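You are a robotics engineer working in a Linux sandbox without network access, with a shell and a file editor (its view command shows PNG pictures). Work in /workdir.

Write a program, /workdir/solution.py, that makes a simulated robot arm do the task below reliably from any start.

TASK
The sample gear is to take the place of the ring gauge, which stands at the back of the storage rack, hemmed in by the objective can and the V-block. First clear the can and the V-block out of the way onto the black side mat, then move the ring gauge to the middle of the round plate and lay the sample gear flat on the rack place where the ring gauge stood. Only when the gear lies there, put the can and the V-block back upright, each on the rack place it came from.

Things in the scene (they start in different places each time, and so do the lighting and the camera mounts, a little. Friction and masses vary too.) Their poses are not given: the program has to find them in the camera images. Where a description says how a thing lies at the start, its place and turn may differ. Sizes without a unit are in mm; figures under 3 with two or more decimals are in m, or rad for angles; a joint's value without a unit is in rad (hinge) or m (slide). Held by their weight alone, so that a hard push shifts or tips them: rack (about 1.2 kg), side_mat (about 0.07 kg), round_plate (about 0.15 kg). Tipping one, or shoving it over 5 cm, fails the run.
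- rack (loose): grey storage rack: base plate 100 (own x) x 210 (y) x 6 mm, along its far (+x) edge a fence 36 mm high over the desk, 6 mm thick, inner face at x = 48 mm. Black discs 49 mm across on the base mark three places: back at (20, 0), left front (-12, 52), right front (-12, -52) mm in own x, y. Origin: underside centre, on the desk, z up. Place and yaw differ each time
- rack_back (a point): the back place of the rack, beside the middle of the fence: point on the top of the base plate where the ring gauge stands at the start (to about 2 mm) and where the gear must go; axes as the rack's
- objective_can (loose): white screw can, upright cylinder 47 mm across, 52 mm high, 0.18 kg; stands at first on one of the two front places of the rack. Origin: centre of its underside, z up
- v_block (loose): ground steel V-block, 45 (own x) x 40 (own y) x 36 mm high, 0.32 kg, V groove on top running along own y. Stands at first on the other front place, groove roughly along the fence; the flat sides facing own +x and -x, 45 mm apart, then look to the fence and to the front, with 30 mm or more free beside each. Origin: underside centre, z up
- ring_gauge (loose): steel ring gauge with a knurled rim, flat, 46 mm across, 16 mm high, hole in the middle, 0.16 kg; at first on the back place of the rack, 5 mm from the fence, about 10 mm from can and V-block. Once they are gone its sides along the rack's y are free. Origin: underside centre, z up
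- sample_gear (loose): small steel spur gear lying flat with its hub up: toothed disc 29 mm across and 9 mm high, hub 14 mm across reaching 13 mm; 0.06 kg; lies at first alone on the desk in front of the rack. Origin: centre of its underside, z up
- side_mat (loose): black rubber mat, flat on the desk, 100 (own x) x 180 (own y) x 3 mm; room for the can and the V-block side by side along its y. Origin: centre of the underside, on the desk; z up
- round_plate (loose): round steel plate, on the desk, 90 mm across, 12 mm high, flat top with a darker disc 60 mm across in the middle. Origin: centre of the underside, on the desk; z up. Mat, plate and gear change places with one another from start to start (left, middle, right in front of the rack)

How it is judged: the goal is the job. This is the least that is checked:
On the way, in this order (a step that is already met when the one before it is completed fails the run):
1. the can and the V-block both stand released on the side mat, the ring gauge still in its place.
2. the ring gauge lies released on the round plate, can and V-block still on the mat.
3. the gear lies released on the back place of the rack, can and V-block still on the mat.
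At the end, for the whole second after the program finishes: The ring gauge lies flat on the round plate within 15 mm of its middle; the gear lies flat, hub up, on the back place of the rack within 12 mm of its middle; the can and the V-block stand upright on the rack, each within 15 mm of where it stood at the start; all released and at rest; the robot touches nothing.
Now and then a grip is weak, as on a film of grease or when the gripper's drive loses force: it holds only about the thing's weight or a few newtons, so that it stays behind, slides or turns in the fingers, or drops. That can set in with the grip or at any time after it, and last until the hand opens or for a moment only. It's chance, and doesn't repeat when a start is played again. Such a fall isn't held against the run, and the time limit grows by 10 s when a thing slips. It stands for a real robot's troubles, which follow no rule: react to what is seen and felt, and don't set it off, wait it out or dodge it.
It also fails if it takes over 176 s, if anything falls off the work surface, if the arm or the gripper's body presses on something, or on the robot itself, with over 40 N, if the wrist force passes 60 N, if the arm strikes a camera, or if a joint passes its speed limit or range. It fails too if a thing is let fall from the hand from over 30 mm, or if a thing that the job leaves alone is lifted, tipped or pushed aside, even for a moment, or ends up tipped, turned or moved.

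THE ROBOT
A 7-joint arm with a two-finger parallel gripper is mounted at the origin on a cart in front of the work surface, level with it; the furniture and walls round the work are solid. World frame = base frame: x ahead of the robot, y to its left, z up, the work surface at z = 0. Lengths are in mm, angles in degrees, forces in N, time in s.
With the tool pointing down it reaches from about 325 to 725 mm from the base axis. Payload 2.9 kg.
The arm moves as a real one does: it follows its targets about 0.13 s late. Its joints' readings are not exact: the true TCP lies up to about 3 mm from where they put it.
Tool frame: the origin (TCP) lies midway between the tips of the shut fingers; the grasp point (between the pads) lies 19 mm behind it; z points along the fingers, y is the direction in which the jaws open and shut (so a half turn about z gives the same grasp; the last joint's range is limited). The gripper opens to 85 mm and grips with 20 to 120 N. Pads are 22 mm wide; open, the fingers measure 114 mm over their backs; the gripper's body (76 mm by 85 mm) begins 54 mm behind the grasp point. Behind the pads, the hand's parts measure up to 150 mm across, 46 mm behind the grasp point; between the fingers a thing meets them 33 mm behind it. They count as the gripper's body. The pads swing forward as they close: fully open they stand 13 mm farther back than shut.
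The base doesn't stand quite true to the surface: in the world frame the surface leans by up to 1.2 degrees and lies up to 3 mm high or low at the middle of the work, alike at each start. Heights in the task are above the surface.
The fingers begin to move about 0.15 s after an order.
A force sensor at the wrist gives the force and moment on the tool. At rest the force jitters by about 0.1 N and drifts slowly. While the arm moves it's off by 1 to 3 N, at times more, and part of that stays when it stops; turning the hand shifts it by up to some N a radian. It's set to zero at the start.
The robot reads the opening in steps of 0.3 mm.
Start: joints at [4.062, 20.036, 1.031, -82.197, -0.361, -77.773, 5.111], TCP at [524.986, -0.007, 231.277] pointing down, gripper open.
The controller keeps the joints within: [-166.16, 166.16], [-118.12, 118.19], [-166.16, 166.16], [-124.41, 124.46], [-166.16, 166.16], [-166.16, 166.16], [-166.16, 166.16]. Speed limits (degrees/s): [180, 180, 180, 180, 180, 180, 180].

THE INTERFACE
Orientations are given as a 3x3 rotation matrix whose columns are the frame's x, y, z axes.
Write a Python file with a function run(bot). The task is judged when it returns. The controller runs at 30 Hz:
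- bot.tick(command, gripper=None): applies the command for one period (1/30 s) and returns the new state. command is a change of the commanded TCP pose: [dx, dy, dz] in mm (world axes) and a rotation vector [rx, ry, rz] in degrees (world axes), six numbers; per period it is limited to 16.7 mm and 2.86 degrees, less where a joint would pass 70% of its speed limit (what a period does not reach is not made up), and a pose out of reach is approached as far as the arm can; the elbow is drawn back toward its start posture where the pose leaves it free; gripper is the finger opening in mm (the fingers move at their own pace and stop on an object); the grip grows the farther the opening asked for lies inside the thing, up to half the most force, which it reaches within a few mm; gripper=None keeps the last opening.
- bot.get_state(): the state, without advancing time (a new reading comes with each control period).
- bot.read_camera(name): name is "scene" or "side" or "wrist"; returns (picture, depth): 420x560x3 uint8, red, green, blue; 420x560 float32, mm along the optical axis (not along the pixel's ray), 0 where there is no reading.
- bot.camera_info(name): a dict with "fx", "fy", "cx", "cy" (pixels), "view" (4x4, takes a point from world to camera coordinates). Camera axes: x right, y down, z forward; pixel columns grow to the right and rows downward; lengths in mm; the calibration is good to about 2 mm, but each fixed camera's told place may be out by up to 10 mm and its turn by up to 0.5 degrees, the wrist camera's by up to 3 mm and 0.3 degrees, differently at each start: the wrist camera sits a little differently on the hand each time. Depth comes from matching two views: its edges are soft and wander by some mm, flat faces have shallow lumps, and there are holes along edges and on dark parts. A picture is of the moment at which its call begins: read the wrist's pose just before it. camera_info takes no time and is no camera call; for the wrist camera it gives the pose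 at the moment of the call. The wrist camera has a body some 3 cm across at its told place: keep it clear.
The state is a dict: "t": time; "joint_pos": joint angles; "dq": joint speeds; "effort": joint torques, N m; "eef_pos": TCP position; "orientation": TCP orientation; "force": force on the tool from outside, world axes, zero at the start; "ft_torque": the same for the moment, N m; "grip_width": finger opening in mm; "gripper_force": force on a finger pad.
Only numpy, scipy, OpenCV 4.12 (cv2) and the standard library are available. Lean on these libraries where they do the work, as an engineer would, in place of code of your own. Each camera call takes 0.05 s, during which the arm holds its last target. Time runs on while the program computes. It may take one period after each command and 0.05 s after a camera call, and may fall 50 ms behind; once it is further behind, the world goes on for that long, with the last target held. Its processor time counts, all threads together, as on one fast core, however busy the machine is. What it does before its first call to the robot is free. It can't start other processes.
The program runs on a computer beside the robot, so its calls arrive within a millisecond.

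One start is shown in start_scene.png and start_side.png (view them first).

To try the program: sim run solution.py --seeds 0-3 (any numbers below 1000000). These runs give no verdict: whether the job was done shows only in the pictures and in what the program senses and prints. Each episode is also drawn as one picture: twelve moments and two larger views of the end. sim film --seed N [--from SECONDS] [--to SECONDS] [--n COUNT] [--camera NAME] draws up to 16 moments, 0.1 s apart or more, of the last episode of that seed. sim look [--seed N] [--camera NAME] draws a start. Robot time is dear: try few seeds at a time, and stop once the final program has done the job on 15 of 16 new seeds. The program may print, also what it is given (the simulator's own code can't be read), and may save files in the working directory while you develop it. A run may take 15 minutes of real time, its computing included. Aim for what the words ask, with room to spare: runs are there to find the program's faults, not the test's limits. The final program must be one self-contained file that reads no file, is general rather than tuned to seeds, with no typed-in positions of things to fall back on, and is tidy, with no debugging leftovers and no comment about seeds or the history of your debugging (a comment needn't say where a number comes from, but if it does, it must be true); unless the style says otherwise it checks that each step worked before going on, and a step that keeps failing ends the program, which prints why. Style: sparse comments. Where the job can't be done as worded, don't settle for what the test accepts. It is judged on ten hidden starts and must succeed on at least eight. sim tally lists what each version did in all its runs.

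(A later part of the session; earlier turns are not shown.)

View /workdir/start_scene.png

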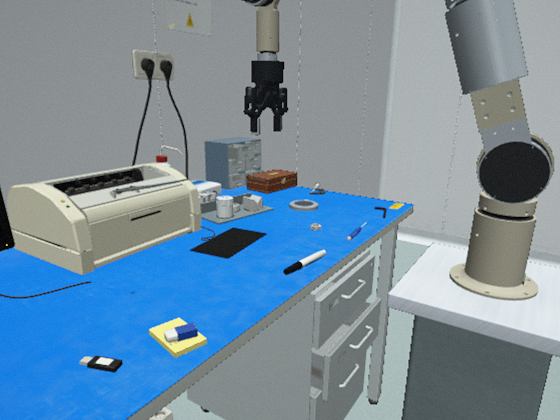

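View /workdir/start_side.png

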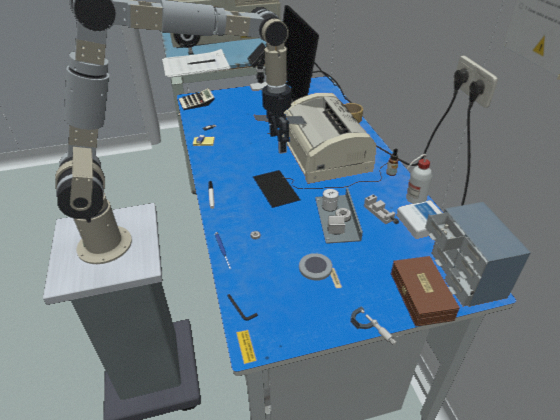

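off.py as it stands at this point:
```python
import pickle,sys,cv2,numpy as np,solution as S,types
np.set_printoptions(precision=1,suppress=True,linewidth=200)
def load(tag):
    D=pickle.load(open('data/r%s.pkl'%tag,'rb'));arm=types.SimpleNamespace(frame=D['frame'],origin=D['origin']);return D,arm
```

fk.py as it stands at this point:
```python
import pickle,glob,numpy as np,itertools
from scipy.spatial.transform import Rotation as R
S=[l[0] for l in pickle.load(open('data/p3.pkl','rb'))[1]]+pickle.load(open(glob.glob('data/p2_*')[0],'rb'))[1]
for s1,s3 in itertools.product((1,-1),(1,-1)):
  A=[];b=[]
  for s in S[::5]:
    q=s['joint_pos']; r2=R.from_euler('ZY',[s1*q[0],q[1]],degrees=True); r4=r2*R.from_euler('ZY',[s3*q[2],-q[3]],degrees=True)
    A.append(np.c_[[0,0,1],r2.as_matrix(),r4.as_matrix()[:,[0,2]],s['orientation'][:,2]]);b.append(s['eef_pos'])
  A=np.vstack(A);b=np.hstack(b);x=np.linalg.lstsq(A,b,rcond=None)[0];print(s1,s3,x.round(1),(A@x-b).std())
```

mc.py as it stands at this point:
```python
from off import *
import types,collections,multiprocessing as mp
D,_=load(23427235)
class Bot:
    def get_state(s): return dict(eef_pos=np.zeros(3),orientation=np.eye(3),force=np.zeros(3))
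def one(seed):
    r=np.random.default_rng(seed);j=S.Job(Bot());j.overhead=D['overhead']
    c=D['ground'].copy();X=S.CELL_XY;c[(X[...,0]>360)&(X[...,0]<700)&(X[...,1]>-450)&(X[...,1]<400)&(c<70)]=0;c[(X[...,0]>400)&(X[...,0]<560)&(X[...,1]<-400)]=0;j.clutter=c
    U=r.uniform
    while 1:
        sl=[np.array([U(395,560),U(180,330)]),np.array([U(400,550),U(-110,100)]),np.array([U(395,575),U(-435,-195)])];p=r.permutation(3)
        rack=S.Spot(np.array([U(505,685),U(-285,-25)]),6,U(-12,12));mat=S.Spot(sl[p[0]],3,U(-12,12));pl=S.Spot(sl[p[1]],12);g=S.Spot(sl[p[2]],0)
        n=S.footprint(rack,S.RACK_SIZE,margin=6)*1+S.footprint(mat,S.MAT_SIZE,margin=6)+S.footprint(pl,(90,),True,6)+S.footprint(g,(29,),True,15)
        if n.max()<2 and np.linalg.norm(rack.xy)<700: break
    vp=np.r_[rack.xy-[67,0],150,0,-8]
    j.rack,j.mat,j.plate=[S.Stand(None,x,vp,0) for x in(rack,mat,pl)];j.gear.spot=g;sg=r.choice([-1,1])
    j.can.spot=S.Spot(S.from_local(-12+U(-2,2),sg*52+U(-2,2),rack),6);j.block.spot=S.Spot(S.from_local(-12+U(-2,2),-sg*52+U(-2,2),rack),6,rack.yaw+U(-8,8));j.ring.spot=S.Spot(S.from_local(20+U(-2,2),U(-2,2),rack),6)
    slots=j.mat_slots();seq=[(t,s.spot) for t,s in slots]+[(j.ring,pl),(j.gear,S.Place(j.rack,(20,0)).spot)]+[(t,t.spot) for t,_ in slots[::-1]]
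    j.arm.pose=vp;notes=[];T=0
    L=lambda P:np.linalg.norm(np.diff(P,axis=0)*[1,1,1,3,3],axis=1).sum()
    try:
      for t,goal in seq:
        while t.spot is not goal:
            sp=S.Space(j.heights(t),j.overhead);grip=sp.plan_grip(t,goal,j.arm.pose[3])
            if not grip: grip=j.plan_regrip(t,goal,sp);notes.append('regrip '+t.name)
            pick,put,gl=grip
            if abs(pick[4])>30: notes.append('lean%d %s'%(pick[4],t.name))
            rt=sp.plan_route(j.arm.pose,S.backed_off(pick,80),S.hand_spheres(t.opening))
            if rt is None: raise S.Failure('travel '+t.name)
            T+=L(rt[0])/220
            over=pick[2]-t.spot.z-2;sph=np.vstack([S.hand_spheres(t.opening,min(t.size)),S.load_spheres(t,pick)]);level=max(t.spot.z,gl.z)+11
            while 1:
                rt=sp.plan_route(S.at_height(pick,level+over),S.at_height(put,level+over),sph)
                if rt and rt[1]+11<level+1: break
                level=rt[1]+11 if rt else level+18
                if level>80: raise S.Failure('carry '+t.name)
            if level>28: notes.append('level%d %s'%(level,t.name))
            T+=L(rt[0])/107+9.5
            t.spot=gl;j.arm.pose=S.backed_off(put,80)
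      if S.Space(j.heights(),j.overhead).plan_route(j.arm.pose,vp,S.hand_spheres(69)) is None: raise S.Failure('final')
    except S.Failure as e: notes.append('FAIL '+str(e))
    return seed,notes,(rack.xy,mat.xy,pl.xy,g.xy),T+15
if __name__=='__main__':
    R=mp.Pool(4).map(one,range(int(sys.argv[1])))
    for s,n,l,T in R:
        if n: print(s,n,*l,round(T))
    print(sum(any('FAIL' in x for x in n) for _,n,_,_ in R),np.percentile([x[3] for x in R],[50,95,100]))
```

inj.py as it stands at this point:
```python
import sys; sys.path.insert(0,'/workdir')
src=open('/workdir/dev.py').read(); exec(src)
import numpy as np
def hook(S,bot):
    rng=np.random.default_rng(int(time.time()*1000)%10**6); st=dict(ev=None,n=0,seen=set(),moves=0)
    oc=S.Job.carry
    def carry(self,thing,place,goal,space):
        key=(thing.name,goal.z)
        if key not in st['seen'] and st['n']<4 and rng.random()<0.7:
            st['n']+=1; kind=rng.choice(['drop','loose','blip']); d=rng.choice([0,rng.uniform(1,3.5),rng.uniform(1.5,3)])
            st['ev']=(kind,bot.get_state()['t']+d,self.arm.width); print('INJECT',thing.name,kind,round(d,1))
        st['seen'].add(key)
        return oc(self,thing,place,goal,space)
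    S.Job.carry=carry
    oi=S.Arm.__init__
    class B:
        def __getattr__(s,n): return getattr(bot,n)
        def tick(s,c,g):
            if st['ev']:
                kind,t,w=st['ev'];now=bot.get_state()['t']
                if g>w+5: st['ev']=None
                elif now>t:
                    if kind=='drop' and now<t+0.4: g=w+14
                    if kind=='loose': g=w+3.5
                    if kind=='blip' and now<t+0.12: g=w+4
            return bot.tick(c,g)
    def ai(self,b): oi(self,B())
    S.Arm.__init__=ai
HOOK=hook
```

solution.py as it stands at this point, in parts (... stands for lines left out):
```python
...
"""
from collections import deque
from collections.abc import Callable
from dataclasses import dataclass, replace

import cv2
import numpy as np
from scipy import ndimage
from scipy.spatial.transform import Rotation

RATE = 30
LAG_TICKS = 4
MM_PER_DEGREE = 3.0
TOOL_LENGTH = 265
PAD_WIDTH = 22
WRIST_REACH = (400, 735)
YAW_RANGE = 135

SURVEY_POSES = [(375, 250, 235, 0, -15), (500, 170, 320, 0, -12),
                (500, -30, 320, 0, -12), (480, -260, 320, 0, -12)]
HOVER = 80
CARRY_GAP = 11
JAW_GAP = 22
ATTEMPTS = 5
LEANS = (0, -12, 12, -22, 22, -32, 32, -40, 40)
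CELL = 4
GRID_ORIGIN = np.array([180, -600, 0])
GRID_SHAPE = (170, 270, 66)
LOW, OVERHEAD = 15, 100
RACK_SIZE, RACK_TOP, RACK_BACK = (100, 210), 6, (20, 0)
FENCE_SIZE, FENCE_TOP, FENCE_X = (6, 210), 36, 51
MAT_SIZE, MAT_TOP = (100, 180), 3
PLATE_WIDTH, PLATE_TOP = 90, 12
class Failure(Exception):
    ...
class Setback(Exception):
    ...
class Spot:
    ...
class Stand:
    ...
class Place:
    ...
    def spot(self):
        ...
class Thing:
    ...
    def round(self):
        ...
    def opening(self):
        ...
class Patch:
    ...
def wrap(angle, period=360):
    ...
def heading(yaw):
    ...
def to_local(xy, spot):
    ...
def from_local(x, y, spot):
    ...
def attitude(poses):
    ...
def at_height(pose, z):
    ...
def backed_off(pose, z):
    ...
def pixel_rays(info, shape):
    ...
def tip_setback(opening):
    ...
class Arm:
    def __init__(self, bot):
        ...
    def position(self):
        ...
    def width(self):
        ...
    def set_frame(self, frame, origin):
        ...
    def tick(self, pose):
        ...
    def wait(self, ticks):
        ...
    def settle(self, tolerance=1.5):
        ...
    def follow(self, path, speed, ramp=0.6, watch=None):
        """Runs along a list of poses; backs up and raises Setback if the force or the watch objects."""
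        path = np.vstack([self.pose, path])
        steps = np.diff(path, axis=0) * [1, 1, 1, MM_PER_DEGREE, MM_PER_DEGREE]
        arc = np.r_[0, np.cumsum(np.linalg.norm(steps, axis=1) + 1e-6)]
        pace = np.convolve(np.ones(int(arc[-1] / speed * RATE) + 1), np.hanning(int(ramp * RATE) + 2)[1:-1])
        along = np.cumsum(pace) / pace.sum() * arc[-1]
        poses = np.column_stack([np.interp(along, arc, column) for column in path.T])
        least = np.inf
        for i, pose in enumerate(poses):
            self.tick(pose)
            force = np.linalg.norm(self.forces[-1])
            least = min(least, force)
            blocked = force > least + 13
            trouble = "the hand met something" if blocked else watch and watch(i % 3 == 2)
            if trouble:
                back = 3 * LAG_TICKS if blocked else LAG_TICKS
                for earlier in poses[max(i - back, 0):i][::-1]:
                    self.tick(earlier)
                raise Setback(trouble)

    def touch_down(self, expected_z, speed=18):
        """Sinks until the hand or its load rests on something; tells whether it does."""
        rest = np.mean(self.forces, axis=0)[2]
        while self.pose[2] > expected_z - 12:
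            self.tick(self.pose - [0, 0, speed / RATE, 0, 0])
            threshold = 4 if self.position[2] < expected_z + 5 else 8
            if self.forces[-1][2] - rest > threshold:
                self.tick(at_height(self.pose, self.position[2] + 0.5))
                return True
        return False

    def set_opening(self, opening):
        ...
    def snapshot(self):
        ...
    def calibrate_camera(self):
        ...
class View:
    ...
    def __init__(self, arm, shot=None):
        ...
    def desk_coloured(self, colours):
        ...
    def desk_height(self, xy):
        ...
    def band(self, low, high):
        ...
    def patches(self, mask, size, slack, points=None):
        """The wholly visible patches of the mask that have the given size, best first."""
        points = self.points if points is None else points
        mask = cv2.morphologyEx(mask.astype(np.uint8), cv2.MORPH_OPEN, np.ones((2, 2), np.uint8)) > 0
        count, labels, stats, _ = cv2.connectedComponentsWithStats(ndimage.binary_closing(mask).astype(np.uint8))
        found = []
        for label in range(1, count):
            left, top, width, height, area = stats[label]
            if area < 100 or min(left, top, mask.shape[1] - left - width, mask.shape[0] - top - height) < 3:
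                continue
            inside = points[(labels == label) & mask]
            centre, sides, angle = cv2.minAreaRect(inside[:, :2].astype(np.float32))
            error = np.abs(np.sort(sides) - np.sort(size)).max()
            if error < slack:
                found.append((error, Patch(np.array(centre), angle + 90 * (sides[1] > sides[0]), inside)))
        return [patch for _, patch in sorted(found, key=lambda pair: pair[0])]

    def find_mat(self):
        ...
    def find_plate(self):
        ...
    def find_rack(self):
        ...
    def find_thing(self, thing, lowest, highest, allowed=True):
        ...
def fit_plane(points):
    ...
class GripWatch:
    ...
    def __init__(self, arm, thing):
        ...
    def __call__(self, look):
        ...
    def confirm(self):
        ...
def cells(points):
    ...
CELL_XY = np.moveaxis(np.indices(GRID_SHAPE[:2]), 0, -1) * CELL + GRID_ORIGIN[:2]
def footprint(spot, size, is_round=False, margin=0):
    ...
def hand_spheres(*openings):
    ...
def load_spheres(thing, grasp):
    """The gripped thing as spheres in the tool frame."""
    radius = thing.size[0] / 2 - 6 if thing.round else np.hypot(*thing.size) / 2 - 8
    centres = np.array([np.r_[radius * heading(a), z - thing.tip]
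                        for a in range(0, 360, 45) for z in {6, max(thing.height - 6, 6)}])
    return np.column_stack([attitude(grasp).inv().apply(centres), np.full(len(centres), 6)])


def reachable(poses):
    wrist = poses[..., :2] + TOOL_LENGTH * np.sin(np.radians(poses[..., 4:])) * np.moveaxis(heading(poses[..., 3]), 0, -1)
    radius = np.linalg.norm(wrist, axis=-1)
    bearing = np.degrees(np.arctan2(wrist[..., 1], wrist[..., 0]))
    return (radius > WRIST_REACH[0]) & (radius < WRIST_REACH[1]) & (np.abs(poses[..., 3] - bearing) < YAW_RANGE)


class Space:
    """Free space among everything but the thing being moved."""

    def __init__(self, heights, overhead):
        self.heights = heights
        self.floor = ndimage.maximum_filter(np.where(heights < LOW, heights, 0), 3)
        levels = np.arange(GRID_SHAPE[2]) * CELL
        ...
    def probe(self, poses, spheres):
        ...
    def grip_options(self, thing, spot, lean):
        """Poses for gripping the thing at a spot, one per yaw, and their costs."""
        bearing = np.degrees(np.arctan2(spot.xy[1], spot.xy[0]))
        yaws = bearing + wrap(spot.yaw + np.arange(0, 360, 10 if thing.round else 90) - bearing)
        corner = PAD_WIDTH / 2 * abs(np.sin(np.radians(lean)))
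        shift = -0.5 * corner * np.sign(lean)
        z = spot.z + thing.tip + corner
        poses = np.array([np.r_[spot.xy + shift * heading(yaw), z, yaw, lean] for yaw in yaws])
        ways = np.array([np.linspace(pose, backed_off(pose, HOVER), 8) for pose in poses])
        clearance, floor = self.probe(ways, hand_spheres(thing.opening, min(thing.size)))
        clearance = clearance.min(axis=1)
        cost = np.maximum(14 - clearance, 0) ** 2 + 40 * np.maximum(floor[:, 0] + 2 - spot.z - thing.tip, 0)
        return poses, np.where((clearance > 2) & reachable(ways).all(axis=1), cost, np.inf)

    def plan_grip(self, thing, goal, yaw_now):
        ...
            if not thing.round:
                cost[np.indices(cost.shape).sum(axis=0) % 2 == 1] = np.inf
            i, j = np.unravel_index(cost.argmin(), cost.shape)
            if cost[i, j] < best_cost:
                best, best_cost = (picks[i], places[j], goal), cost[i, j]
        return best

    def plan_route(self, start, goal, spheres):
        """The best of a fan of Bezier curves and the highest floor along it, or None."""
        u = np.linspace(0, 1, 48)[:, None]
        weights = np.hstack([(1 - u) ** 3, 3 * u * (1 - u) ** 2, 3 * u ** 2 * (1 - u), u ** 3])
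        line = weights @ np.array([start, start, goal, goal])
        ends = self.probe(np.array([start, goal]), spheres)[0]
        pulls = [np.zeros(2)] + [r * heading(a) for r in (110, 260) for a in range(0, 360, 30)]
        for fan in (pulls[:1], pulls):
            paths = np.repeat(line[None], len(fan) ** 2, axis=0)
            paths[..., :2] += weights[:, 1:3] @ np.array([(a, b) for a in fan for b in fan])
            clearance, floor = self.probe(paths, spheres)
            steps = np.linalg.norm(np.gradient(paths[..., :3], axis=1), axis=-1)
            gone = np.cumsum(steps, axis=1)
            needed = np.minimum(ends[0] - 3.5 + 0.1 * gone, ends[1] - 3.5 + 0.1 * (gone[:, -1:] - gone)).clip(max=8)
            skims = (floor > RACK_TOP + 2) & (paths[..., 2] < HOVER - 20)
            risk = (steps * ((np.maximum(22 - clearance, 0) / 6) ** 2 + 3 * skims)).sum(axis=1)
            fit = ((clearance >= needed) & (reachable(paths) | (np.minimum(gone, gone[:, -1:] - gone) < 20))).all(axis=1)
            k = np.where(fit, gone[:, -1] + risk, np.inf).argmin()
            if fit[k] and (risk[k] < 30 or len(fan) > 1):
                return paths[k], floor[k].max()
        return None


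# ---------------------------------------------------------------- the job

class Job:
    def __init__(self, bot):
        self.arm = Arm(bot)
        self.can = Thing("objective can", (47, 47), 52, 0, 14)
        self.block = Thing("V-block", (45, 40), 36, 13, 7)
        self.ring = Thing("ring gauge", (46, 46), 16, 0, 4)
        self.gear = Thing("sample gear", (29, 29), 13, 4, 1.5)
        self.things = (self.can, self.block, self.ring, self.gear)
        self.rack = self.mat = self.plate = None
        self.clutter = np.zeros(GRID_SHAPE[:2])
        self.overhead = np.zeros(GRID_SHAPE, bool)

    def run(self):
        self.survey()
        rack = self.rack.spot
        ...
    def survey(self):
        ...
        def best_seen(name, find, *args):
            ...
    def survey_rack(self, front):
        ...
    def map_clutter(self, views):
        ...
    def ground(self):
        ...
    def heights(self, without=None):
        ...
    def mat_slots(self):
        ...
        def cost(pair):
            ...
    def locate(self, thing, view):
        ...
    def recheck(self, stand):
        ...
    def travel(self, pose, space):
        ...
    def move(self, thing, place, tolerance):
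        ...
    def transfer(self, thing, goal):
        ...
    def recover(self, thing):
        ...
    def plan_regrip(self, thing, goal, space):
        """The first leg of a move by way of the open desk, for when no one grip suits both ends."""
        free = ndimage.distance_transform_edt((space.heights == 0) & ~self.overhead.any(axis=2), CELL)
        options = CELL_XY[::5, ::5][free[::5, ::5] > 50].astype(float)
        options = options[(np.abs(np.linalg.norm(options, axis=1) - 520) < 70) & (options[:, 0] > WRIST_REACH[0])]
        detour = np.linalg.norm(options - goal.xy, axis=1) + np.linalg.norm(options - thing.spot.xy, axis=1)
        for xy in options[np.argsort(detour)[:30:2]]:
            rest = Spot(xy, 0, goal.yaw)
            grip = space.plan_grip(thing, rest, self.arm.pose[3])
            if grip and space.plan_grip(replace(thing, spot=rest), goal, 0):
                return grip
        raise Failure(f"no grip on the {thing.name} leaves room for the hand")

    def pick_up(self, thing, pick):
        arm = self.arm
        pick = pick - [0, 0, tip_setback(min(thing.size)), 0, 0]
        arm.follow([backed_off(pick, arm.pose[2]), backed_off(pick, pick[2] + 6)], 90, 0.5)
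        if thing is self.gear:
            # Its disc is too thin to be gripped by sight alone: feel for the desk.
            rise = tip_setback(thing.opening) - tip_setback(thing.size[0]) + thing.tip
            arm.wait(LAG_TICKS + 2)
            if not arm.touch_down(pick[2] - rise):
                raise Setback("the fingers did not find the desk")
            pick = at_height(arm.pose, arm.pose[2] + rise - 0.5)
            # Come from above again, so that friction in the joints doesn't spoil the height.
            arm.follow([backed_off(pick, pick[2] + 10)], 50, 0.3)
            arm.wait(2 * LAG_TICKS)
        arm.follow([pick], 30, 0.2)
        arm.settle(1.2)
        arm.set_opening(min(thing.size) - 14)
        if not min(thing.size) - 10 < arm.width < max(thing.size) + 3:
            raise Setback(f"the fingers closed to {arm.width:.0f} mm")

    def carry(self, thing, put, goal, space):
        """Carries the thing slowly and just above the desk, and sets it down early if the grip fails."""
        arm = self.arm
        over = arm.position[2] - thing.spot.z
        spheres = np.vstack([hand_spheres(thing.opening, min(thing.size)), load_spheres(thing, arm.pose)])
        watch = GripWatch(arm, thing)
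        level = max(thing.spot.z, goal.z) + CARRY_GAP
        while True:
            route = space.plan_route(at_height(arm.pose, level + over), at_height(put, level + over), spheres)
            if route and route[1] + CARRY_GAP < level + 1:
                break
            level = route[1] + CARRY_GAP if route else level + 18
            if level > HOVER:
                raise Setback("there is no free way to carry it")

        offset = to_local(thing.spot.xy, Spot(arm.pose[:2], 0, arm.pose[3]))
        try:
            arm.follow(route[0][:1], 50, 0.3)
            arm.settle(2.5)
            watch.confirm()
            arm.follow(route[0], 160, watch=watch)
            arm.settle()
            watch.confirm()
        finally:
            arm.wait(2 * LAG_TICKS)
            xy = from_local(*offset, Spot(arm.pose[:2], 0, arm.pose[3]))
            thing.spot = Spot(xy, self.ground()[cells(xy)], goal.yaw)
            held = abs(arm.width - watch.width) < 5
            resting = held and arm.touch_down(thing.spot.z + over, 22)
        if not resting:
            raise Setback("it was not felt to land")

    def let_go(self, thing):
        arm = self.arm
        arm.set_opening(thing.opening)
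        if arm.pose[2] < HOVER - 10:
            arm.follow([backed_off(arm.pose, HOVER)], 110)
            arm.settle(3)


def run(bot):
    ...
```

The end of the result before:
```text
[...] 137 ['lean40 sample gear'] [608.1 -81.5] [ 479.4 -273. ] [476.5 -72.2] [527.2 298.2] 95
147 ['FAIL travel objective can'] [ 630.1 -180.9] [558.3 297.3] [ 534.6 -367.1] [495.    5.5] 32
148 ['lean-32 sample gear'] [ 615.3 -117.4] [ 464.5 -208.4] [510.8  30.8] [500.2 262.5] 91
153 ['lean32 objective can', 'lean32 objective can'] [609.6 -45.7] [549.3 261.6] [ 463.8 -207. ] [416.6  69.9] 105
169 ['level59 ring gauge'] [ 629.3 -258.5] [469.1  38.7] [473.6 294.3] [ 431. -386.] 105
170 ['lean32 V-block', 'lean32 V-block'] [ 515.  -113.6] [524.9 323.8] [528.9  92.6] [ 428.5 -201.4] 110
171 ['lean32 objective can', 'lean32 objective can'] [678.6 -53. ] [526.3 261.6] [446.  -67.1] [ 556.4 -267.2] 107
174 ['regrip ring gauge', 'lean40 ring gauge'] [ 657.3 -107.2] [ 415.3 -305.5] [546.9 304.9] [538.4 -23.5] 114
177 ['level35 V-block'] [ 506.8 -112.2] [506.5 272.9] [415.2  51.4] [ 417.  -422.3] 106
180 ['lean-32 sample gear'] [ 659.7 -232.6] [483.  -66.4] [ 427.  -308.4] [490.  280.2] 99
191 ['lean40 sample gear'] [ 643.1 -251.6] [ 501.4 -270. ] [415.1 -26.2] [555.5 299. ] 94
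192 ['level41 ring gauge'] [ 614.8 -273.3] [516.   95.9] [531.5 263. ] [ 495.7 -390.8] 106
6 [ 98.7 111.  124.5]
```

```bash
cd /workdir; python3 - <<'E'
s=open('solution.py').read()
i=s.index("    def plan_route");j=s.index("# ---------------------------------------------------------------- the job")
s=s[:i]+'''    def plan_route(self, start, goal, spheres):
        """A Bezier curve that is clear of everything, and the highest floor along it, or None."""
        weights = stats.binom.pmf(np.arange(6), 5, np.linspace(0, 1, 44)[:, None])
        line = weights @ np.linspace(start, goal, 2).repeat(3, axis=0)
        ends = self.probe(np.array([start, goal]), spheres)[0] - 3.5

        def assess(bends):
            bends = bends.reshape(10, -1).T
            paths = np.repeat(line[None], len(bends), axis=0)
            paths[..., :2] += weights[:, 1:5] @ bends[:, :8].reshape(-1, 4, 2)
            paths[..., 3] += bends[:, 8:] @ weights[:, 2:4].T
            clearance, floor = self.probe(paths, spheres)
            steps = np.linalg.norm(np.gradient(paths * POSE_SCALE, axis=1), axis=-1)
            gone = np.cumsum(np.linalg.norm(np.gradient(paths[..., :3], axis=1), axis=-1), axis=1)
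            left = gone[:, -1:] - gone
            needed = np.minimum(ends[0] + 0.1 * gone, ends[1] + 0.1 * left).clip(max=8)
            strain = overreach(paths) * (np.minimum(gone, left) > 20)
            fault = (np.maximum(needed - clearance, 0) + strain).sum(axis=1)
            skims = (floor > RACK_TOP + 2) & (paths[..., 2] < HOVER - 20)
            risk = (steps * ((np.maximum(22 - clearance, 0) / 6) ** 2 + 3 * skims)).sum(axis=1)
            return paths, floor, fault, risk, steps.sum(axis=1) + risk + 300 * fault

        paths, floor, fault, risk, _ = assess(np.zeros(10))
        if fault[0] > 0 or risk[0] > 30:
            limits = np.r_[np.full(8, 400), 90, 90]
            rng = np.random.default_rng(0)
            first = rng.uniform(-1, 1, (80, 10)) * limits * np.linspace(0, 1, 80)[:, None]
            best = optimize.differential_evolution(
                lambda bends: assess(bends)[-1], optimize.Bounds(-limits, limits), init=first, rng=rng,
                maxiter=50, tol=0.02, mutation=(0.4, 0.8), polish=False, vectorized=True, updating="deferred")
            paths, floor, fault, *_ = assess(best.x)
        return (paths[0], floor.max()) if fault[0] < 1 else None


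'''+s[j:]
i=s.index("def reachable");j=s.index("class Space")
s=s[:i]+'''def overreach(poses):
    """How far poses lie outside the arm's comfortable range; zero inside it."""
    outward = TOOL_LENGTH * np.sin(np.radians(poses[..., 4]))
    x, y = np.moveaxis(poses[..., :2], -1, 0) + outward * heading(poses[..., 3])
    radius, twist = np.hypot(x, y), poses[..., 3] - np.degrees(np.arctan2(y, x))
    return np.abs(radius - radius.clip(*WRIST_REACH)) + np.maximum(np.abs(twist) - YAW_RANGE, 0)


'''+s[j:]
s=s.replace("reachable(ways).all(axis=1)","(overreach(ways).max(axis=1) == 0)")
s=s.replace("from scipy import ndimage","from scipy import ndimage, optimize, stats")
s=s.replace("count, labels, stats, _","count, labels, boxes, _").replace("area = stats[label]","area = boxes[label]")
s=s.replace("MM_PER_DEGREE = 3.0","POSE_SCALE = np.array([1, 1, 1, 3, 3])  # a degree counts as 3 mm of travel").replace("[1, 1, 1, MM_PER_DEGREE, MM_PER_DEGREE]","POSE_SCALE")
s=s.replace("np.linspace(start, goal, 2).repeat(3, axis=0)","np.repeat([start, goal], 3, axis=0)")
open('solution.py','w').write(s)
m=open('mc.py').read()
m=m.replace("    try:\n","    import time;t0=time.process_time()\n    try:\n").replace("T+15","T+15,time.process_time()-t0").replace("for s,n,l,T in R","for s,n,l,T,c in R").replace("_,n,_,_ in R),","_,n,_,_,_ in R),np.percentile([x[4] for x in R],[50,100]),").replace("if n: print","if any('lean' not in x for x in n): print")
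open('mc.py','w').write(m)
E
time OMP_NUM_THREADS=1 python3 mc.py 200
```

```text
15 ['lean-40 ring gauge', 'level41 ring gauge'] [ 567.2 -166.2] [ 497.9 -399.9] [509.3 302.4] [ 451.7 -100.6] 96
60 ['lean-32 ring gauge', 'level41 ring gauge'] [ 525.  -208.7] [490.5  10.2] [488.7 296.9] [ 489.3 -384.7] 98
61 ['regrip ring gauge', 'lean32 ring gauge'] [680.6 -99. ] [ 537.5 -203.3] [548.  317.3] [434.4 -11.1] 110
174 ['regrip ring gauge', 'lean40 ring gauge'] [ 657.3 -107.2] [ 415.3 -305.5] [546.9 304.9] [538.4 -23.5] 114
0 [3.6 7.3] [ 99.2 112.1 122.7]

real	3m17.338s
user	11m56.641s
sys	0m26.825s
```

```bash
cd /workdir; sed -i "s/\['drop','loose','blip'\]/['drop','loose','loose','blip']/; s/d=rng.choice(\[0,rng.uniform(1,3.5),rng.uniform(1.5,3)\])/d=rng.uniform(1.5,5)/; s/st\['n'\]<4/st['n']<3/" inj.py
cat > lean.py <<'E'
exec(open('/workdir/dev.py').read())
def hook(S,bot):
    o=S.Space.plan_grip;full=S.LEANS
    def pg(self,*a):
        S.LEANS=(-40,40);r=o(self,*a);S.LEANS=full
        return r or o(self,*a)
    S.Space.plan_grip=pg
HOOK=hook
E
sim run inj.py --seeds 42,44,45; sim run lean.py --seeds 10,6
```

```text
seed 42: ran (123.52 s, 4.9 s of it while the program computed)
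  peaks (forces smoothed over 0.04 s; joint_speed as a share of its limit): {'wrist_N': 16.48, 'joint_speed': 0.43}
  printed:
    12.0 rack [ 555.5 -261.7] 4 mat [431.8 -19.4] 6 plate [475.9 250.3] gear [ 491.9 -422.6] cam [2.3 1.7 0. ] local [-11.2 -51.2] [-13.2  51.6] [18.5  2.4] -3
    17.5  pick V-block [ 538.7 -209.3   10.6  -87.9    0. ] [-0.3 -0.2 -0.8] w 43.5
    23.4  down True [427.2  25.4   7.3 -84.2   0. ] dz -0.1
    25.4 == V-block err [-0.6 -0.8] 0.0 -3
    31.2  pick objective can [ 548.7 -312.7   16.6 -130.     0. ] [-0.5 -0.5 -0.2] w 44.5
    INJECT objective can blip 1.8
    33.7  down True [ 523.7 -306.8   31.7 -128.9    0. ] dz 14.7
    objective can: the grip is weak
    39.5  recheck find_rack [ 555.2 -261.6] 4.4 3
    43.4  pick objective can [ 521.7 -313.9   16.6    0.     0. ] [-0.5  0.4 -0.7] w 44.9
    49.0  down True [436.3 -64.2  13.3  -4.2   0. ] dz -0.2
    51.0 == objective can err [ 1.4 -0.7] 0.0 
    55.9  pick ring gauge [ 574.7 -258.4    9.     0.   -12. ] [ 0.7 -0.8  0.5] w 41.8
    INJECT ring gauge loose 4.5
    61.8  down True [525.8  30.3  13.6 -14.  -12. ] dz 9.5
    ring gauge: the grip is weak
    66.2  recheck find_mat [431.7 -19.5] 5.8 3
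    71.3  pick ring gauge [524.1  52.6   3.  -10.  -12. ] [1.5 0.1 0.9] w 41.8
    76.7  down True [477.1 250.1  16.3 -10.  -12. ] dz -0.1
    78.7 == ring gauge err [-0.4  0.6] 0.0 
    85.6  down True [ 494.8 -422.3   -4.1   -0.     0. ] dz -0.8
    87.9  pick sample gear [ 494.8 -422.3   -0.5   -0.     0. ] [-0.9 -0.2 -0.4] w 25.8
    INJECT sample gear loose 4.7
    93.0  down True [ 575.2 -260.1    4.3    4.4    0. ] dz -1.3
    95.0 == sample gear err [ 1.7 -1.3] 0.0 
    99.5  pick objective can [438.1 -64.6  13.7   0.    0. ] [-0.7  0.  -0.1] w 44.9
    105.7  down True [ 548.  -313.5   17.1    0.2    0. ] dz 0.0
    107.6 == objective can err [ 0.  -1.5] 0.0 
    112.8  pick V-block [427.4  24.3   7.6   5.3   0. ] [-1.7 -0.4 -0.5] w 39.0
    118.3  down True [ 538.1 -211.2   10.6    1.2    0. ] dz -0.0
    120.3 == V-block err [ 1.9 -1.2] 0.0 0
    122.2  recheck find_rack [ 554.8 -261.7] 4.6 3
    122.2 == ring gauge err [-0.4  0.6] 0.0 
    122.2 == sample gear err [ 2.7 -1.7] 0.0 
    122.2 == objective can err [-0.8 -0.5] 0.0 
    122.2 == V-block err [ 2.6 -1.9] 0.0 0
    done
    Fmax 19.3 qmax [ 45.   48.7  18.9 114.6  12.8  78.6 104.6]
    tag 24710195
seed 44: ran (113.43 s, 4.9 s of it while the program computed)
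  peaks (forces smoothed over 0.04 s; joint_speed as a share of its limit): {'wrist_N': 16.29, 'joint_speed': 0.39}
  printed:
    12.3 rack [ 638.8 -138. ] 11 mat [ 505.7 -317.3] -8 plate [ 473.  -154.3] gear [380.  328.2] cam [2.2 2.6 0. ] local [ -6.  -60.6] [-10.8  53.2] [19.   2.1] -7
    16.4  pick objective can [ 646.8 -199.    17.5   30.     0. ] [-1.  -0.2 -0.1] w 44.2
    INJECT objective can loose 3.3
    21.5  down False [ 510.2 -350.4    2.1   32.3    0. ] dz -8.9
    objective can: the grip is weak
    26.0  recheck find_mat [ 505.7 -317.2] -7.5 1
    30.8  pick objective can [ 509.7 -350.8   14.     0.     0. ] [ 0.3 -0.   0.5] w 44.5
    34.1  down True [ 499.8 -361.9   15.     2.5    0. ] dz -0.1
    36.0 == objective can err [ 1.  -0.5] 0.0 
    42.1  pick V-block [619.  -86.3  11.5 -87.1   0. ] [ 0.1 -0.3  0.2] w 43.5
    INJECT V-block drop 4.2
    V-block: the grip is weak
    52.1  recheck find_mat [ 505.5 -317.2] -7.5 2
    52.1 == V-block err [-0.3  4. ] 0.0 -4
    57.3  pick ring gauge [ 657.8 -132.1    7.7   10.     0. ] [-0.5  0.2 -0.6] w 42.1
    INJECT ring gauge drop 3.7
    61.9  down True [ 473.  -154.3   24.8   10.     0. ] dz 11.1
    ring gauge: it left the fingers
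    66.8  recheck find_plate [ 473.8 -155.4] 0.0 1
    66.8 == ring gauge err [-4.9  2.8] 0.0 
    73.3  down True [382.1 328.3  -6.2  10.    0. ] dz -2.6
    75.4  pick sample gear [382.1 328.3  -2.6  10.    0. ] [ 0.  -0.1 -0. ] w 25.8
    83.8  down True [ 658.5 -134.3    5.3   10.8    0. ] dz 1.4
    85.9 == sample gear err [ 0.2 -0.7] 0.0 
    91.0  pick V-block [ 514.5 -267.3    8.1  -11.6    0. ] [-0.5 -0.  -0.7] w 39.0
    96.1  down True [618.2 -87.7  11.4   3.8   0. ] dz 0.5
    98.0 == V-block err [ 1.8 -1.1] 0.0 -1
    103.4  pick objective can [ 500.5 -362.7   14.     0.     0. ] [-0.5 -0.2  0.1] w 44.5
    108.5  down True [ 644.3 -198.6   18.3   -0.     0. ] dz 0.7
    110.3 == objective can err [ 1.9 -0.4] 0.0 
    112.1  recheck find_rack [ 638.9 -138.3] 10.7 4
    112.1 == ring gauge err [-3.6  3.9] 0.0 
    112.1 == sample gear err [-0.5 -0.8] 0.0 
    112.1 == V-block err [ 0.8 -2.1] 0.0 2
    112.1 == objective can err [ 0.2 -0.6] 0.0 
    done
    Fmax 17.1 qmax [ 45.1  50.3  14.7 109.4  12.8  79.6  83.4]
    tag 24702529
seed 45: ran (132.75 s, 5.03 s of it while the program computed)
  peaks (forces smoothed over 0.04 s; joint_speed as a share of its limit): {'wrist_N': 18.67, 'joint_speed': 0.42}
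  printed:
    12.4 rack [683.9 -96.2] 7 mat [ 511.4 -288.5] -10 plate [537.1 -44.6] gear [448.5 146.8] cam [4.  1.1 0. ] local [-12.3  53.4] [-10.6 -52.3] [20.2  1.1] 1
    17.2  pick V-block [ 679.3 -147.4   11.8  -83.3    0. ] [-0.4 -0.6 -1.8] w 43.5
    INJECT V-block loose 2.1
    21.2  down True [ 616.4 -213.6   -0.1  -89.4    0. ] dz -4.7
    V-block: the grip is weak
    26.6  recheck find_mat [ 510.4 -288.5] -9.6 1
    29.1  recheck find_rack [685.8 -96.1] 9.4 3
    34.0  pick V-block [ 616.7 -214.6    5.7   -1.4    0. ] [-0.7 -0.3 -0.3] w 39.0
    38.7  down True [ 502.8 -332.9    8.8   -9.6    0. ] dz -0.2
    40.7 == V-block err [ 1.3 -2.1] 0.0 0
    45.7  pick objective can [665.8 -44.8  17.8 -10.    0. ] [ 0.1 -0.   0.4] w 45.2
    INJECT objective can loose 3.6
    51.1  down False [ 537.3 -216.4    2.8   -9.3    0. ] dz -8.8
    objective can: the grip is weak
    55.4  recheck find_mat [ 510.4 -288.5] -9.7 1
    60.1  pick objective can [ 535.5 -216.6   14.7   -0.     0. ] [0.1 0.2 0.7] w 45.2
    63.5  down True [ 517.9 -244.2   16.     0.3    0. ] dz -0.1
    65.4 == objective can err [ 0.2 -0.9] 0.0 
    70.6  pick ring gauge [705.1 -90.8   7.9  10.    0. ] [-0.4 -0.3  0.2] w 42.8
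    75.8  down True [537.1 -44.6  14.4  10.    0. ] dz -0.3
    77.7 == ring gauge err [-0.7 -1.6] 0.0 
    82.1  down True [449.7 146.9  -1.3  10.    0. ] dz 1.2
    84.3  pick sample gear [449.7 146.9   2.4  10.    0. ] [ 0.1 -0.5  0. ] w 25.8
    INJECT sample gear drop 3.9
    sample gear: the grip is weak
    92.5  recheck find_rack [685.8 -94.9] 9.0 1
    96.2  down True [649.  -37.6   5.1  10.    0. ] dz 1.5
    98.5  pick sample gear [649.  -37.6   8.7  10.    0. ] [-0.3 -0.1 -0.3] w 25.8
    102.4  down True [705.6 -91.8   9.    9.    0. ] dz 0.1
    104.4 == sample gear err [ 1.6 -0.7] 0.0 
    109.1  pick objective can [ 518.5 -245.4   14.7   10.     0. ] [ 0.2 -0.   0.4] w 45.6
    114.5  down True [665.4 -44.   18.8  12.3   0. ] dz 0.2
    116.4 == objective can err [ 1.8 -1.2] 0.0 
    122.2  pick V-block [ 503.9 -334.6    8.7  -10.1    0. ] [-0.5  0.2 -0.9] w 39.0
    127.8  down True [ 683.4 -148.2   11.5    9.5    0. ] dz 0.2
    129.7 == V-block err [ 2.1 -1.7] 0.0 1
    131.4  recheck find_rack [685.8 -96.6] 9.1 4
    131.4 == ring gauge err [-0.7 -1.2] 0.0 
    131.4 == sample gear err [ 2.3 -0. ] 0.0 
    131.4 == objective can err [0.6 0.6] 0.0 
    131.4 == V-block err [ 1.3 -0.7] 0.0 0
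    done
    Fmax 20.4 qmax [ 43.6  55.1  11.3 108.3  12.8  78.8  76. ]
    tag 24715028
seed 42 drawn, picture: /workdir/pics/film_33_42.png
seed 44 drawn, picture: /workdir/pics/film_33_44.png
seed 45 drawn, picture: /workdir/pics/film_33_45.png
3 run
seed 10: ran (139.16 s, 5.38 s of it while the program computed)
  peaks (forces smoothed over 0.04 s; joint_speed as a share of its limit): {'wrist_N': 18.18, 'joint_speed': 0.7}
  printed:
    11.9 rack [ 564.1 -206.7] -8 mat [432.5 -32.4] -6 plate [528.2 255.4] gear [ 397.5 -427.6] cam [3.8 2.5 0. ] local [-11.6  53.1] [-10.9 -52.2] [20.6 -1.3] 7
    17.4  pick objective can [ 561.9 -153.2   25.1  -60.   -40. ] [ 0.   0.2 -0.4] w 43.5
    22.5  down True [438.9   9.1  21.5 -66.4 -40. ] dz -0.7
    24.5 == objective can err [-0.3 -0.7] 0.0 
    30.8  pick V-block [ 547.1 -249.2   17.9  -93.1   40. ] [-0.2 -0.5 -0.1] w 43.8
    36.3  down True [427.9 -73.6  14.9 -96.4  40. ] dz -0.4
    V-block: it is not seen where it was put
    42.6  recheck find_mat [432.5 -32.2] -6.4 2
    42.6 == V-block err [-3.  -2.1] 0.0 3
    48.2  pick ring gauge [ 587.8 -211.3   14.6    0.   -40. ] [ 1.4 -1.   1. ] w 41.1
    ring gauge: the grip is weak
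    54.0  recheck find_rack [ 565.1 -206.2] -8.5 1
    58.6  pick ring gauge [ 594.6 -212.4   14.5  -10.   -40. ] [ 1.4 -0.3  1.3] w 41.4
    ring gauge: the grip is weak
    64.8  recheck find_rack [ 565.6 -205.6] -8.4 1
    69.5  pick ring gauge [ 580.2 -200.1   14.6   -0.   -40. ] [ 1.  -0.6  0.6] w 41.1
    77.3  down True [531.7 255.4  20.8   0.  -40. ] dz -0.9
    79.4 == ring gauge err [-0.2 -1.5] 0.0 
    88.0  down True [ 397.4 -425.5    3.1  -10.   -40. ] dz -0.6
    sample gear: the fingers closed to 15 mm
    99.0  down True [ 392.5 -433.1    3.1  -10.   -40. ] dz -0.6
    sample gear: the fingers closed to 15 mm
    109.8  down True [ 390.9 -434.3    3.   -10.   -40. ] dz -0.6
    sample gear: the fingers closed to 15 mm
    120.7  down True [ 390.5 -434.6    3.   -10.   -40. ] dz -0.6
    sample gear: the fingers closed to 15 mm
    131.5  down True [ 391.  -434.8    3.   -10.   -40. ] dz -0.6
    sample gear: the fingers closed to 15 mm
    stopped: the sample gear did not reach its place in 5 attempts
    Fmax 18.6 qmax [128.6  92.9 116.6 124.4 126.2 101.7 166.2]
    tag 24991285
seed 6: ran (119.91 s, 4.26 s of it while the program computed)
  peaks (forces smoothed over 0.04 s; joint_speed as a share of its limit): {'wrist_N': 16.02, 'joint_speed': 0.7}
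  printed:
    12.2 rack [ 572.9 -115. ] -3 mat [ 490.4 -383.7] 3 plate [511.  327.1] gear [455.3  63.9] cam [ 1.8 -0.4  0. ] local [-14. -51.] [-11.   50.3] [21.2  0.1] 4
    18.0  pick objective can [ 558.5 -165.4   23.6   10.   -40. ] [-0.7 -0.4  0. ] w 43.5
    24.8  down True [ 496.1 -427.8   21.3   12.8  -40. ] dz 0.1
    26.8 == objective can err [1.7 0. ] 0.0 
    33.2  pick V-block [564.7 -67.7  17.7  91.3  40. ] [-0.6 -0.1 -0.1] w 43.5
    40.0  down True [ 488.4 -342.3   15.7   92.8   40. ] dz 0.6
    42.1 == V-block err [-0.6 -2.2] 0.0 0
    47.7  pick ring gauge [ 597.5 -115.3   13.7   10.   -40. ] [ 1.4 -0.5  1.1] w 40.4
    56.6  down True [514.  325.4  21.5 -30.  -40. ] dz 0.1
    58.7 == ring gauge err [-1.4 -3.1] 0.0 
    64.0  down True [457.5  68.4  -0.3 -60.  -40. ] dz -3.7
    66.3  pick sample gear [457.5  68.4   3.3 -60.  -40. ] [ 0.5 -0.6 -0.1] w 20.9
    73.2  down True [ 596.2 -115.     9.8   16.9  -40. ] dz 0.1
    79.3  down True [ 597.4 -116.     6.2   10.   -40. ] dz -3.5
    81.6  pick sample gear [ 597.4 -116.     9.8   10.   -40. ] [ 0.1 -1.5  0.1] w 19.5
    85.3  down True [ 592.9 -114.6   10.1   16.9  -40. ] dz -0.3
    87.5 == sample gear err [6.  0.1] 0.0 
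    92.9  pick V-block [ 487.7 -344.5   16.3   92.8   40. ] [ 0.4 -1.2  0.7] w 43.5
    99.3  down True [564.7 -67.7  19.6  91.3  40. ] dz -1.0
    101.3 == V-block err [2.1 2.1] 0.0 0
    108.1  pick objective can [ 499.9 -427.1   22.3   90.    40. ] [ 0.2 -0.1  1.2] w 43.5
    113.9  down True [ 556.1 -168.7   26.4   90.    40. ] dz -0.7
    115.9 == objective can err [ 1.9 -0.9] 0.0 
    118.6  recheck find_rack [ 574.4 -116.2] -3.2 3
    118.6 == ring gauge err [-1.4 -3.1] 0.0 
    118.6 == sample gear err [6.4 4. ] 0.0 
    118.6 == V-block err [-1.7  0.9] 0.0 -2
    118.6 == objective can err [-2.3 -3.9] 0.0 
    done
    Fmax 16.5 qmax [ 89.5  81.5  83.5 123.6 151.5  87.7 121.1]
    tag 24976417
seed 6 drawn, picture: /workdir/pics/film_35_6.png
seed 10 drawn, picture: /workdir/pics/film_35_10.png
2 run
```

```bash
cd /workdir; cat > fk.py <<'E'
from off import *
import glob
from scipy.optimize import least_squares
L=np.vstack([pickle.load(open(f,'rb'))['log'][::10] for f in glob.glob('data/r24*.pkl')+glob.glob('data/r23[12]*.pkl')])
P=L[:,1:6].copy();P[:,:3]=L[:,6:9];q=L[:,14:]
ax=S.attitude(P).apply([0,0,1])
def model(x):
    h,a,b,l=x;w=P[:,:3]-l*ax-[0,0,h];r=np.hypot(w[:,0],w[:,1]);d=np.linalg.norm(w,axis=1)
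    q4=np.degrees(np.arccos(np.clip((d*d-a*a-b*b)/(2*a*b),-1,1)))
    e=np.arctan2(w[:,2],r)-np.arccos(np.clip((d*d+b*b-a*a)/(2*d*b),-1,1))
    f=np.c_[w[:,:2]/r[:,None]*np.cos(e)[:,None],np.sin(e)]
    return q4,np.degrees(np.arccos((f*ax).sum(1))),d
ok=abs(q[:,2])<25
r=least_squares(lambda x:np.r_[(model(x)[0]-abs(q[:,3]))[ok],(model(x)[1]-abs(q[:,5]))[ok]],[200,430,380,260],loss='soft_l1');print(r.x,r.fun.std())
q4,q6,d=model(r.x)
print(np.percentile(q4-abs(q[:,3]),[1,50,99]),np.percentile(q6-abs(q[:,5]),[1,50,99]))
for lo in range(0,60,5):
    m=(q6>=lo)&(q6<lo+5)
    if m.any(): print(lo,m.sum(),abs(q[m]).max(0),abs(q[m,5]).min())
for lo in range(380,820,30):
    m=(d>=lo)&(d<lo+30)
    if m.any(): print(lo,abs(q[m,3]).min(),abs(q[m,3]).max())
E
python3 fk.py
```

```text
[198.5 422.6 388.4 283.6] 1.7197292321002084
[-5.1 -0.   5.4] [-34.3  -0.1  18.5]
0 1 [ 25.1  16.8  30.9 122.4 126.2   5.4 134.5] 5.42133210424298
5 41 [ 57.2  44.4  58.6 124.3 121.3  21.4 140.7] 0.01887992895896613
10 25 [ 79.4  41.2  79.  124.3 114.2  31.8 145.2] 0.23718654415553617
15 76 [ 50.9  49.6  48.6 122.6 114.   43.3  94.9] 6.5023728162709915
20 84 [103.1  50.4  91.9 124.3 115.1  48.7 164.5] 10.759448449865749
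25 135 [126.6  92.4 113.8 124.3 113.4  71.6 166.2] 3.9274424270926658
30 83 [128.6  89.2 116.6 124.4 101.6  72.5 166.2] 24.747858442307162
35 33 [ 62.8  52.4  44.2 118.6  54.2  42.7 111.4] 15.537874819228755
40 159 [ 85.   74.3  75.  114.6 124.6  56.7 100. ] 19.92490422156567
45 172 [ 89.2  75.6  77.4 117.9 147.2  53.8 124.5] 23.697859704037203
50 353 [ 88.3  78.5  81.2 116.3 151.5  63.8 129.2] 30.840885572537136
55 384 [ 86.5  80.1  82.7 113.3 148.1  77.9 135.6] 41.368020183088525
380 109.86535354145285 124.44627757946316
410 106.49242816108085 124.32273076994348
440 99.27284929752612 118.53506937068629
470 94.0724650358858 112.02996933590467
500 92.38763052284168 107.56986453906957
530 86.76541743448414 102.35725836045354
560 84.0960886406421 95.09867042582252
590 76.57781797472161 92.64286767704925
620 71.07558649481729 82.58826446905914
650 64.32320060314204 76.3628692251702
680 54.03989285744172 67.52575111754749
710 43.84766807137108 58.80672584271051
```

```bash
cd /workdir; python3 - <<'E'
s=open('solution.py').read()
def rep(a,b):
    global s
    assert s.count(a)==1,(a,s.count(a)); s=s.replace(a,b)
i=s.index("def overreach");j=s.index("class Space")
s=s[:i]+'''def arm_angles(poses):
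    """Roughly the elbow and the three wrist angles for a list of poses, with the elbow straight up."""
    hand = attitude(poses)
    x, y, z = (poses[:, :3] - hand.apply([0, 0, HAND_LENGTH]) - [0, 0, SHOULDER_HEIGHT]).T
    span = np.sqrt(x * x + y * y + z * z)
    elbow = np.arccos(np.clip((span ** 2 - UPPER_ARM ** 2 - FOREARM ** 2) / (2 * UPPER_ARM * FOREARM), -1, 1))
    pitch = np.arccos(z / span) + np.arctan2(UPPER_ARM * np.sin(elbow), FOREARM + UPPER_ARM * np.cos(elbow))
    forearm = Rotation.from_euler("ZY", np.column_stack([np.arctan2(y, x), pitch]))
    roll, bend, _ = (forearm.inv() * hand).as_euler("ZYZ", degrees=True).T
    return np.column_stack([np.degrees(elbow), roll, bend, np.degrees(np.arctan2(y, x)) - poses[:, 3] - roll])


def overreach(poses):
    """By how many degrees poses lie outside the arm's comfortable range."""
    angles = arm_angles(poses.reshape(-1, 5))
    return np.abs(angles - angles.clip(*COMFORT.T)).sum(axis=1).reshape(poses.shape[:-1])


'''+s[j:]
rep("TOOL_LENGTH = 265\n","SHOULDER_HEIGHT, UPPER_ARM, FOREARM, HAND_LENGTH = 198, 423, 388, 284\n")
rep("WRIST_REACH = (400, 735)\nYAW_RANGE = 135\n","COMFORT = np.array([(42, 120), (-55, 55), (18, 130), (-135, 135)])  # elbow; wrist roll, bend, twist\n")
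rep(" & (options[:, 0] > WRIST_REACH[0])]","]")
rep("np.abs(np.linalg.norm(options, axis=1) - 520) < 70","np.abs(options[:, 0] - 500) < 80")
rep("options[(np.abs(options[:, 0] - 500) < 80)]","options[(np.abs(options - [500, -80]) < [80, 280]).all(axis=1)]")
rep("strain = overreach(paths)","strain = 3 * overreach(paths)")
rep('''        corner = PAD_WIDTH / 2 * abs(np.sin(np.radians(lean)))
        shift = -0.5 * corner * np.sign(lean)
        z = spot.z + thing.tip + corner
        poses = np.array([np.r_[spot.xy + shift * heading(yaw), z, yaw, lean] for yaw in yaws])
''','''        # A leaning pad reaches down with one corner: raise it, and bring that corner toward the middle.
        corner = PAD_WIDTH / 2 * np.sin(np.radians(lean))
        z = spot.z + thing.tip + abs(corner)
        poses = np.array([np.r_[spot.xy - corner * heading(yaw), z, yaw, lean] for yaw in yaws])
''')
rep("def touch_down(self, expected_z, speed=18):","def touch_down(self, expected_z, lowest_z, speed=20):")
rep("self.pose[2] > expected_z - 12:","self.pose[2] > lowest_z:")
rep("arm.touch_down(pick[2] - rise)","arm.touch_down(pick[2] - rise, pick[2] - rise - 12)")
i=s.index("        offset = to_local(thing.spot.xy, Spot(arm.pose");j=s.index("    def let_go")
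s=s[:i]+'''        offset = to_local(thing.spot.xy, Spot(arm.pose[:2], 0, arm.pose[3]))
        try:
            arm.follow(route[0][:1], 50, 0.3)
            arm.settle(2.5)
            watch.confirm()
            arm.follow(route[0], 160, watch=watch)
            arm.settle()
            watch.confirm()
        except Setback:
            arm.wait(2 * LAG_TICKS)
            thing.spot = replace(thing.spot, xy=from_local(*offset, Spot(arm.pose[:2], 0, arm.pose[3])))
            if abs(arm.width - watch.width) < 5:
                # The fingers must still be able to open above any edge that lies beside them.
                floor = space.probe(arm.pose, spheres)[1]
                arm.touch_down(floor + over, floor + over + max(4 - thing.tip, 0))
            raise
        thing.spot = replace(goal)
        if not arm.touch_down(goal.z + over, goal.z + over - 12):
            raise Setback("it was not felt to land")

'''+s[j:]
open('solution.py','w').write(s)
E
python3 - <<'E'
from off import *
for tag in (23136287,23142017,23202075,23427235,24715028,24976417):
    L=load(tag)[0]['log'][::5];A=S.arm_angles(L[:,1:6]);q=L[:,17:21]
    print(tag,'model min',A.min(0),'max',A.max(0),'err',[np.percentile(abs(abs(A[:,i])-abs(q[:,i])),[50,100]) for i in range(4)])
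E
time OMP_NUM_THREADS=1 python3 mc.py 200
```

```text
23136287 model min [ 75.2 -17.8   4.6 -52.8] max [121.4  41.5  78.5  86.1] err [array([0.8, 6.5]), array([ 2.1, 32.3]), array([0.6, 4.4]), array([ 3.5, 40.4])]
23142017 model min [ 68.2 -10.8  19.1 -49.6] max [111.   17.2  78.4  68.8] err [array([0.7, 5.8]), array([1.2, 7.9]), array([0.6, 3.8]), array([ 4.1, 11.9])]
23202075 model min [ 75.5 -31.2  43.2 -38.1] max [117.4   6.4  78.5 143.1] err [array([0.7, 5.8]), array([ 2. , 14.4]), array([0.7, 5.6]), array([ 5., 16.])]
23427235 model min [  45.3  -14.4   41.  -127.6] max [109.6   6.4  99.2  82.6] err [array([1.1, 7.1]), array([1.7, 9. ]), array([0.7, 4.1]), array([ 4.4, 14.7])]
24715028 model min [ 51.5 -10.8  42.9 -38.1] max [107.5   6.4  78.7  71.1] err [array([0.9, 6. ]), array([1.8, 7.6]), array([0.4, 3.2]), array([ 4.9, 17.5])]
24976417 model min [  76.8 -166.8    8.  -178.8] max [122.5 178.5  78.4 170.2] err [array([ 2.9, 10.1]), array([ 23.8, 131.7]), array([ 8.1, 25. ]), array([ 28.7, 128.2])]
41 ['regrip ring gauge', 'lean40 ring gauge'] [ 566.  -123.3] [ 547.8 -351.1] [552.4 295.2] [418.9  63.7] 106
98 ['regrip sample gear', 'lean32 sample gear'] [ 513.2 -209.5] [410.8 -48.9] [ 410.6 -351. ] [550.7 307.7] 108
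125 ['regrip ring gauge'] [614.9 -94.2] [458.5 -72.3] [535.5 254. ] [ 413.1 -247.7] 102
0 [ 4.4 11.2] [ 99.7 111.2 122.7]

real	4m7.966s
user	15m1.878s
sys	0m30.110s
```

```bash
cd /workdir; cat > lean.py <<'E'
exec(open('/workdir/dev.py').read())
def hook(S,bot):
    o=S.Space.plan_grip;full=S.LEANS;first=[1]
    def pg(self,t,goal,y):
        if t.name=='ring gauge' and first: first.pop(); return None
        if t.height<20: S.LEANS=(-40,40) if goal.z!=0 else full
        r=o(self,t,goal,y)
        if not r: S.LEANS=(-32,32); r=o(self,t,goal,y)
        S.LEANS=full
        return r or o(self,t,goal,y)
    S.Space.plan_grip=pg
HOOK=hook
E
sim run lean.py --seeds 10,8
```

```text
seed 10: ran (108.42 s, 4.42 s of it while the program computed)
  peaks (forces smoothed over 0.04 s; joint_speed as a share of its limit): {'wrist_N': 15.37, 'joint_speed': 0.5}
  printed:
    12.0 rack [ 564.4 -206.5] -8 mat [432.5 -32.4] -6 plate [528.2 255.4] gear [ 397.5 -427.6] cam [3.8 2.5 0. ] local [-11.3  53. ] [-11.2 -51.7] [20.3 -2. ] 5
    16.9  pick objective can [ 560.7 -151.6   17.   -30.     0. ] [ 0.1 -0.3  0.6] w 45.2
    21.8  down True [437.5  12.4  14.7 -26.4   0. ] dz -0.5
    23.7 == objective can err [ 0.2 -0.4] 0.0 
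    29.4  pick V-block [ 547.  -255.7   11.2  -91.4    0. ] [-0.7 -0.2 -1.1] w 43.5
    35.0  down True [427.5 -77.1   7.1 -96.4   0. ] dz -0.6
    37.0 == V-block err [ 0.5 -0.3] 0.0 1
    42.3  pick ring gauge [ 584.7 -210.8    7.1  -10.     0. ] [-0.8  0.6 -0.6] w 42.5
    48.0  down True [560.   -0.    0.5 -10.    0. ] dz -0.6
    56.0  pick ring gauge [557.8   8.8   7.6 -70.   40. ] [ 0.4 -0.5  0.9] w 41.8
    62.2  down True [525.7 262.   20.6 -70.   40. ] dz -0.4
    64.3 == ring gauge err [ 0.1 -0.1] 0.0 
    72.1  down True [ 400.7 -427.4    2.5    0.   -32. ] dz -1.1
    74.3  pick sample gear [ 400.7 -427.4    6.1    0.   -32. ] [ 0.9 -0.4  0.2] w 25.1
    80.4  down True [ 590.  -209.1   12.3    1.9  -32. ] dz -0.6
    82.5 == sample gear err [ 5.1 -1.3] 0.0 
    87.0  pick V-block [427.  -78.2   7.8  -5.8   0. ] [ 0.5  0.2 -0.1] w 39.0
    91.9  down True [ 546.  -256.1   11.8   -3.3    0. ] dz 0.5
    93.8 == V-block err [ 1.3 -0.3] 0.0 0
    98.6  pick objective can [437.9  10.9  13.6  -0.    0. ] [-0.7  0.5 -0.1] w 44.9
    103.3  down True [ 560.6 -152.4   17.6    0.     0. ] dz 0.5
    105.3 == objective can err [ 1.8 -1.3] 0.0 
    107.1  recheck find_rack [ 564.6 -206.5] -8.4 3
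    107.1 == ring gauge err [ 0.1 -0.1] 0.0 
    107.1 == sample gear err [ 4.6 -1.2] 0.0 
    107.1 == V-block err [ 0.3 -0.9] 0.0 -2
    107.1 == objective can err [ 0.5 -1.5] 0.0 
    done
    Fmax 19.2 qmax [ 73.   52.   21.  113.5  39.3  94.2  89.2]
    tag 25503254
seed 8: ran (109.37 s, 6.02 s of it while the program computed)
  peaks (forces smoothed over 0.04 s; joint_speed as a share of its limit): {'wrist_N': 12.46, 'joint_speed': 0.38}
  printed:
    12.1 rack [ 539.1 -142.4] 6 mat [ 485.7 -367.1] 9 plate [447.6 323.6] gear [501.5  57. ] cam [3.1 2.1 0. ] local [-13.2 -52.4] [-14.2  52.4] [20.2 -0.1] -1
    16.2  pick objective can [ 533.3 -195.7   17.7   30.     0. ] [-1.  -0.3  0.1] w 44.5
    21.6  down True [ 492.8 -411.5   15.3   29.1    0. ] dz 0.0
    23.5 == objective can err [ 0.7 -1.9] 0.0 
    29.1  pick V-block [521.  -90.7  11.6  95.7   0. ] [-1. -0. -1.] w 43.5
    35.0  down True [ 478.6 -322.6    8.2   99.1    0. ] dz 0.0
    37.0 == V-block err [1.4 0.4] 0.0 1
    43.1  pick ring gauge [ 560.2 -139.2    8.    10.     0. ] [ 1.7 -0.4  1.7] w 42.1
    50.1  down True [480.  180.    3.9  10.    0. ] dz -0.3
    58.5  pick ring gauge [486.9 172.7   8.9 120.   40. ] [ 0.  -0.   0.3] w 41.8
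    63.4  down True [451.1 317.4  21.6 120.   40. ] dz -0.1
    65.5 == ring gauge err [-0.4  2.4] 0.0 
    71.6  down True [504.9  57.4   1.6  70.  -32. ] dz -1.6
    74.0  pick sample gear [504.9  57.4   5.3  70.  -32. ] [ 0.7 -0.   0.1] w 25.1
    79.8  down True [ 563.7 -136.9   12.1   36.1  -32. ] dz 0.1
    81.9 == sample gear err [4.6 1.3] 0.0 
    86.4  pick V-block [ 479.1 -322.8    8.7    9.6    0. ] [ 0.7 -0.1 -1.4] w 39.0
    91.9  down True [519.5 -91.9  10.8   5.    0. ] dz -0.1
    93.9 == V-block err [ 1.6 -1.5] 0.0 0
    99.4  pick objective can [ 492.8 -413.6   14.7   -0.     0. ] [-0.4 -0.  -0.4] w 44.5
    104.4  down True [ 531.6 -196.    17.8    0.     0. ] dz -0.1
    106.3 == objective can err [ 1.6 -1.4] 0.0 
    108.1  recheck find_rack [ 538.7 -142.1] 6.2 3
    108.1 == ring gauge err [-0.4  2.4] 0.0 
    108.1 == sample gear err [5.6 0.8] 0.0 
    108.1 == V-block err [ 2.2 -2.8] 0.0 -1
    108.1 == objective can err [ 0.4 -2.5] 0.0 
    done
    Fmax 14.8 qmax [ 66.5  48.   13.8 108.3  47.1  78.8 128.6]
    tag 25525981
seed 8 drawn, picture: /workdir/pics/film_37_8.png
seed 10 drawn, picture: /workdir/pics/film_37_10.png
2 run
```

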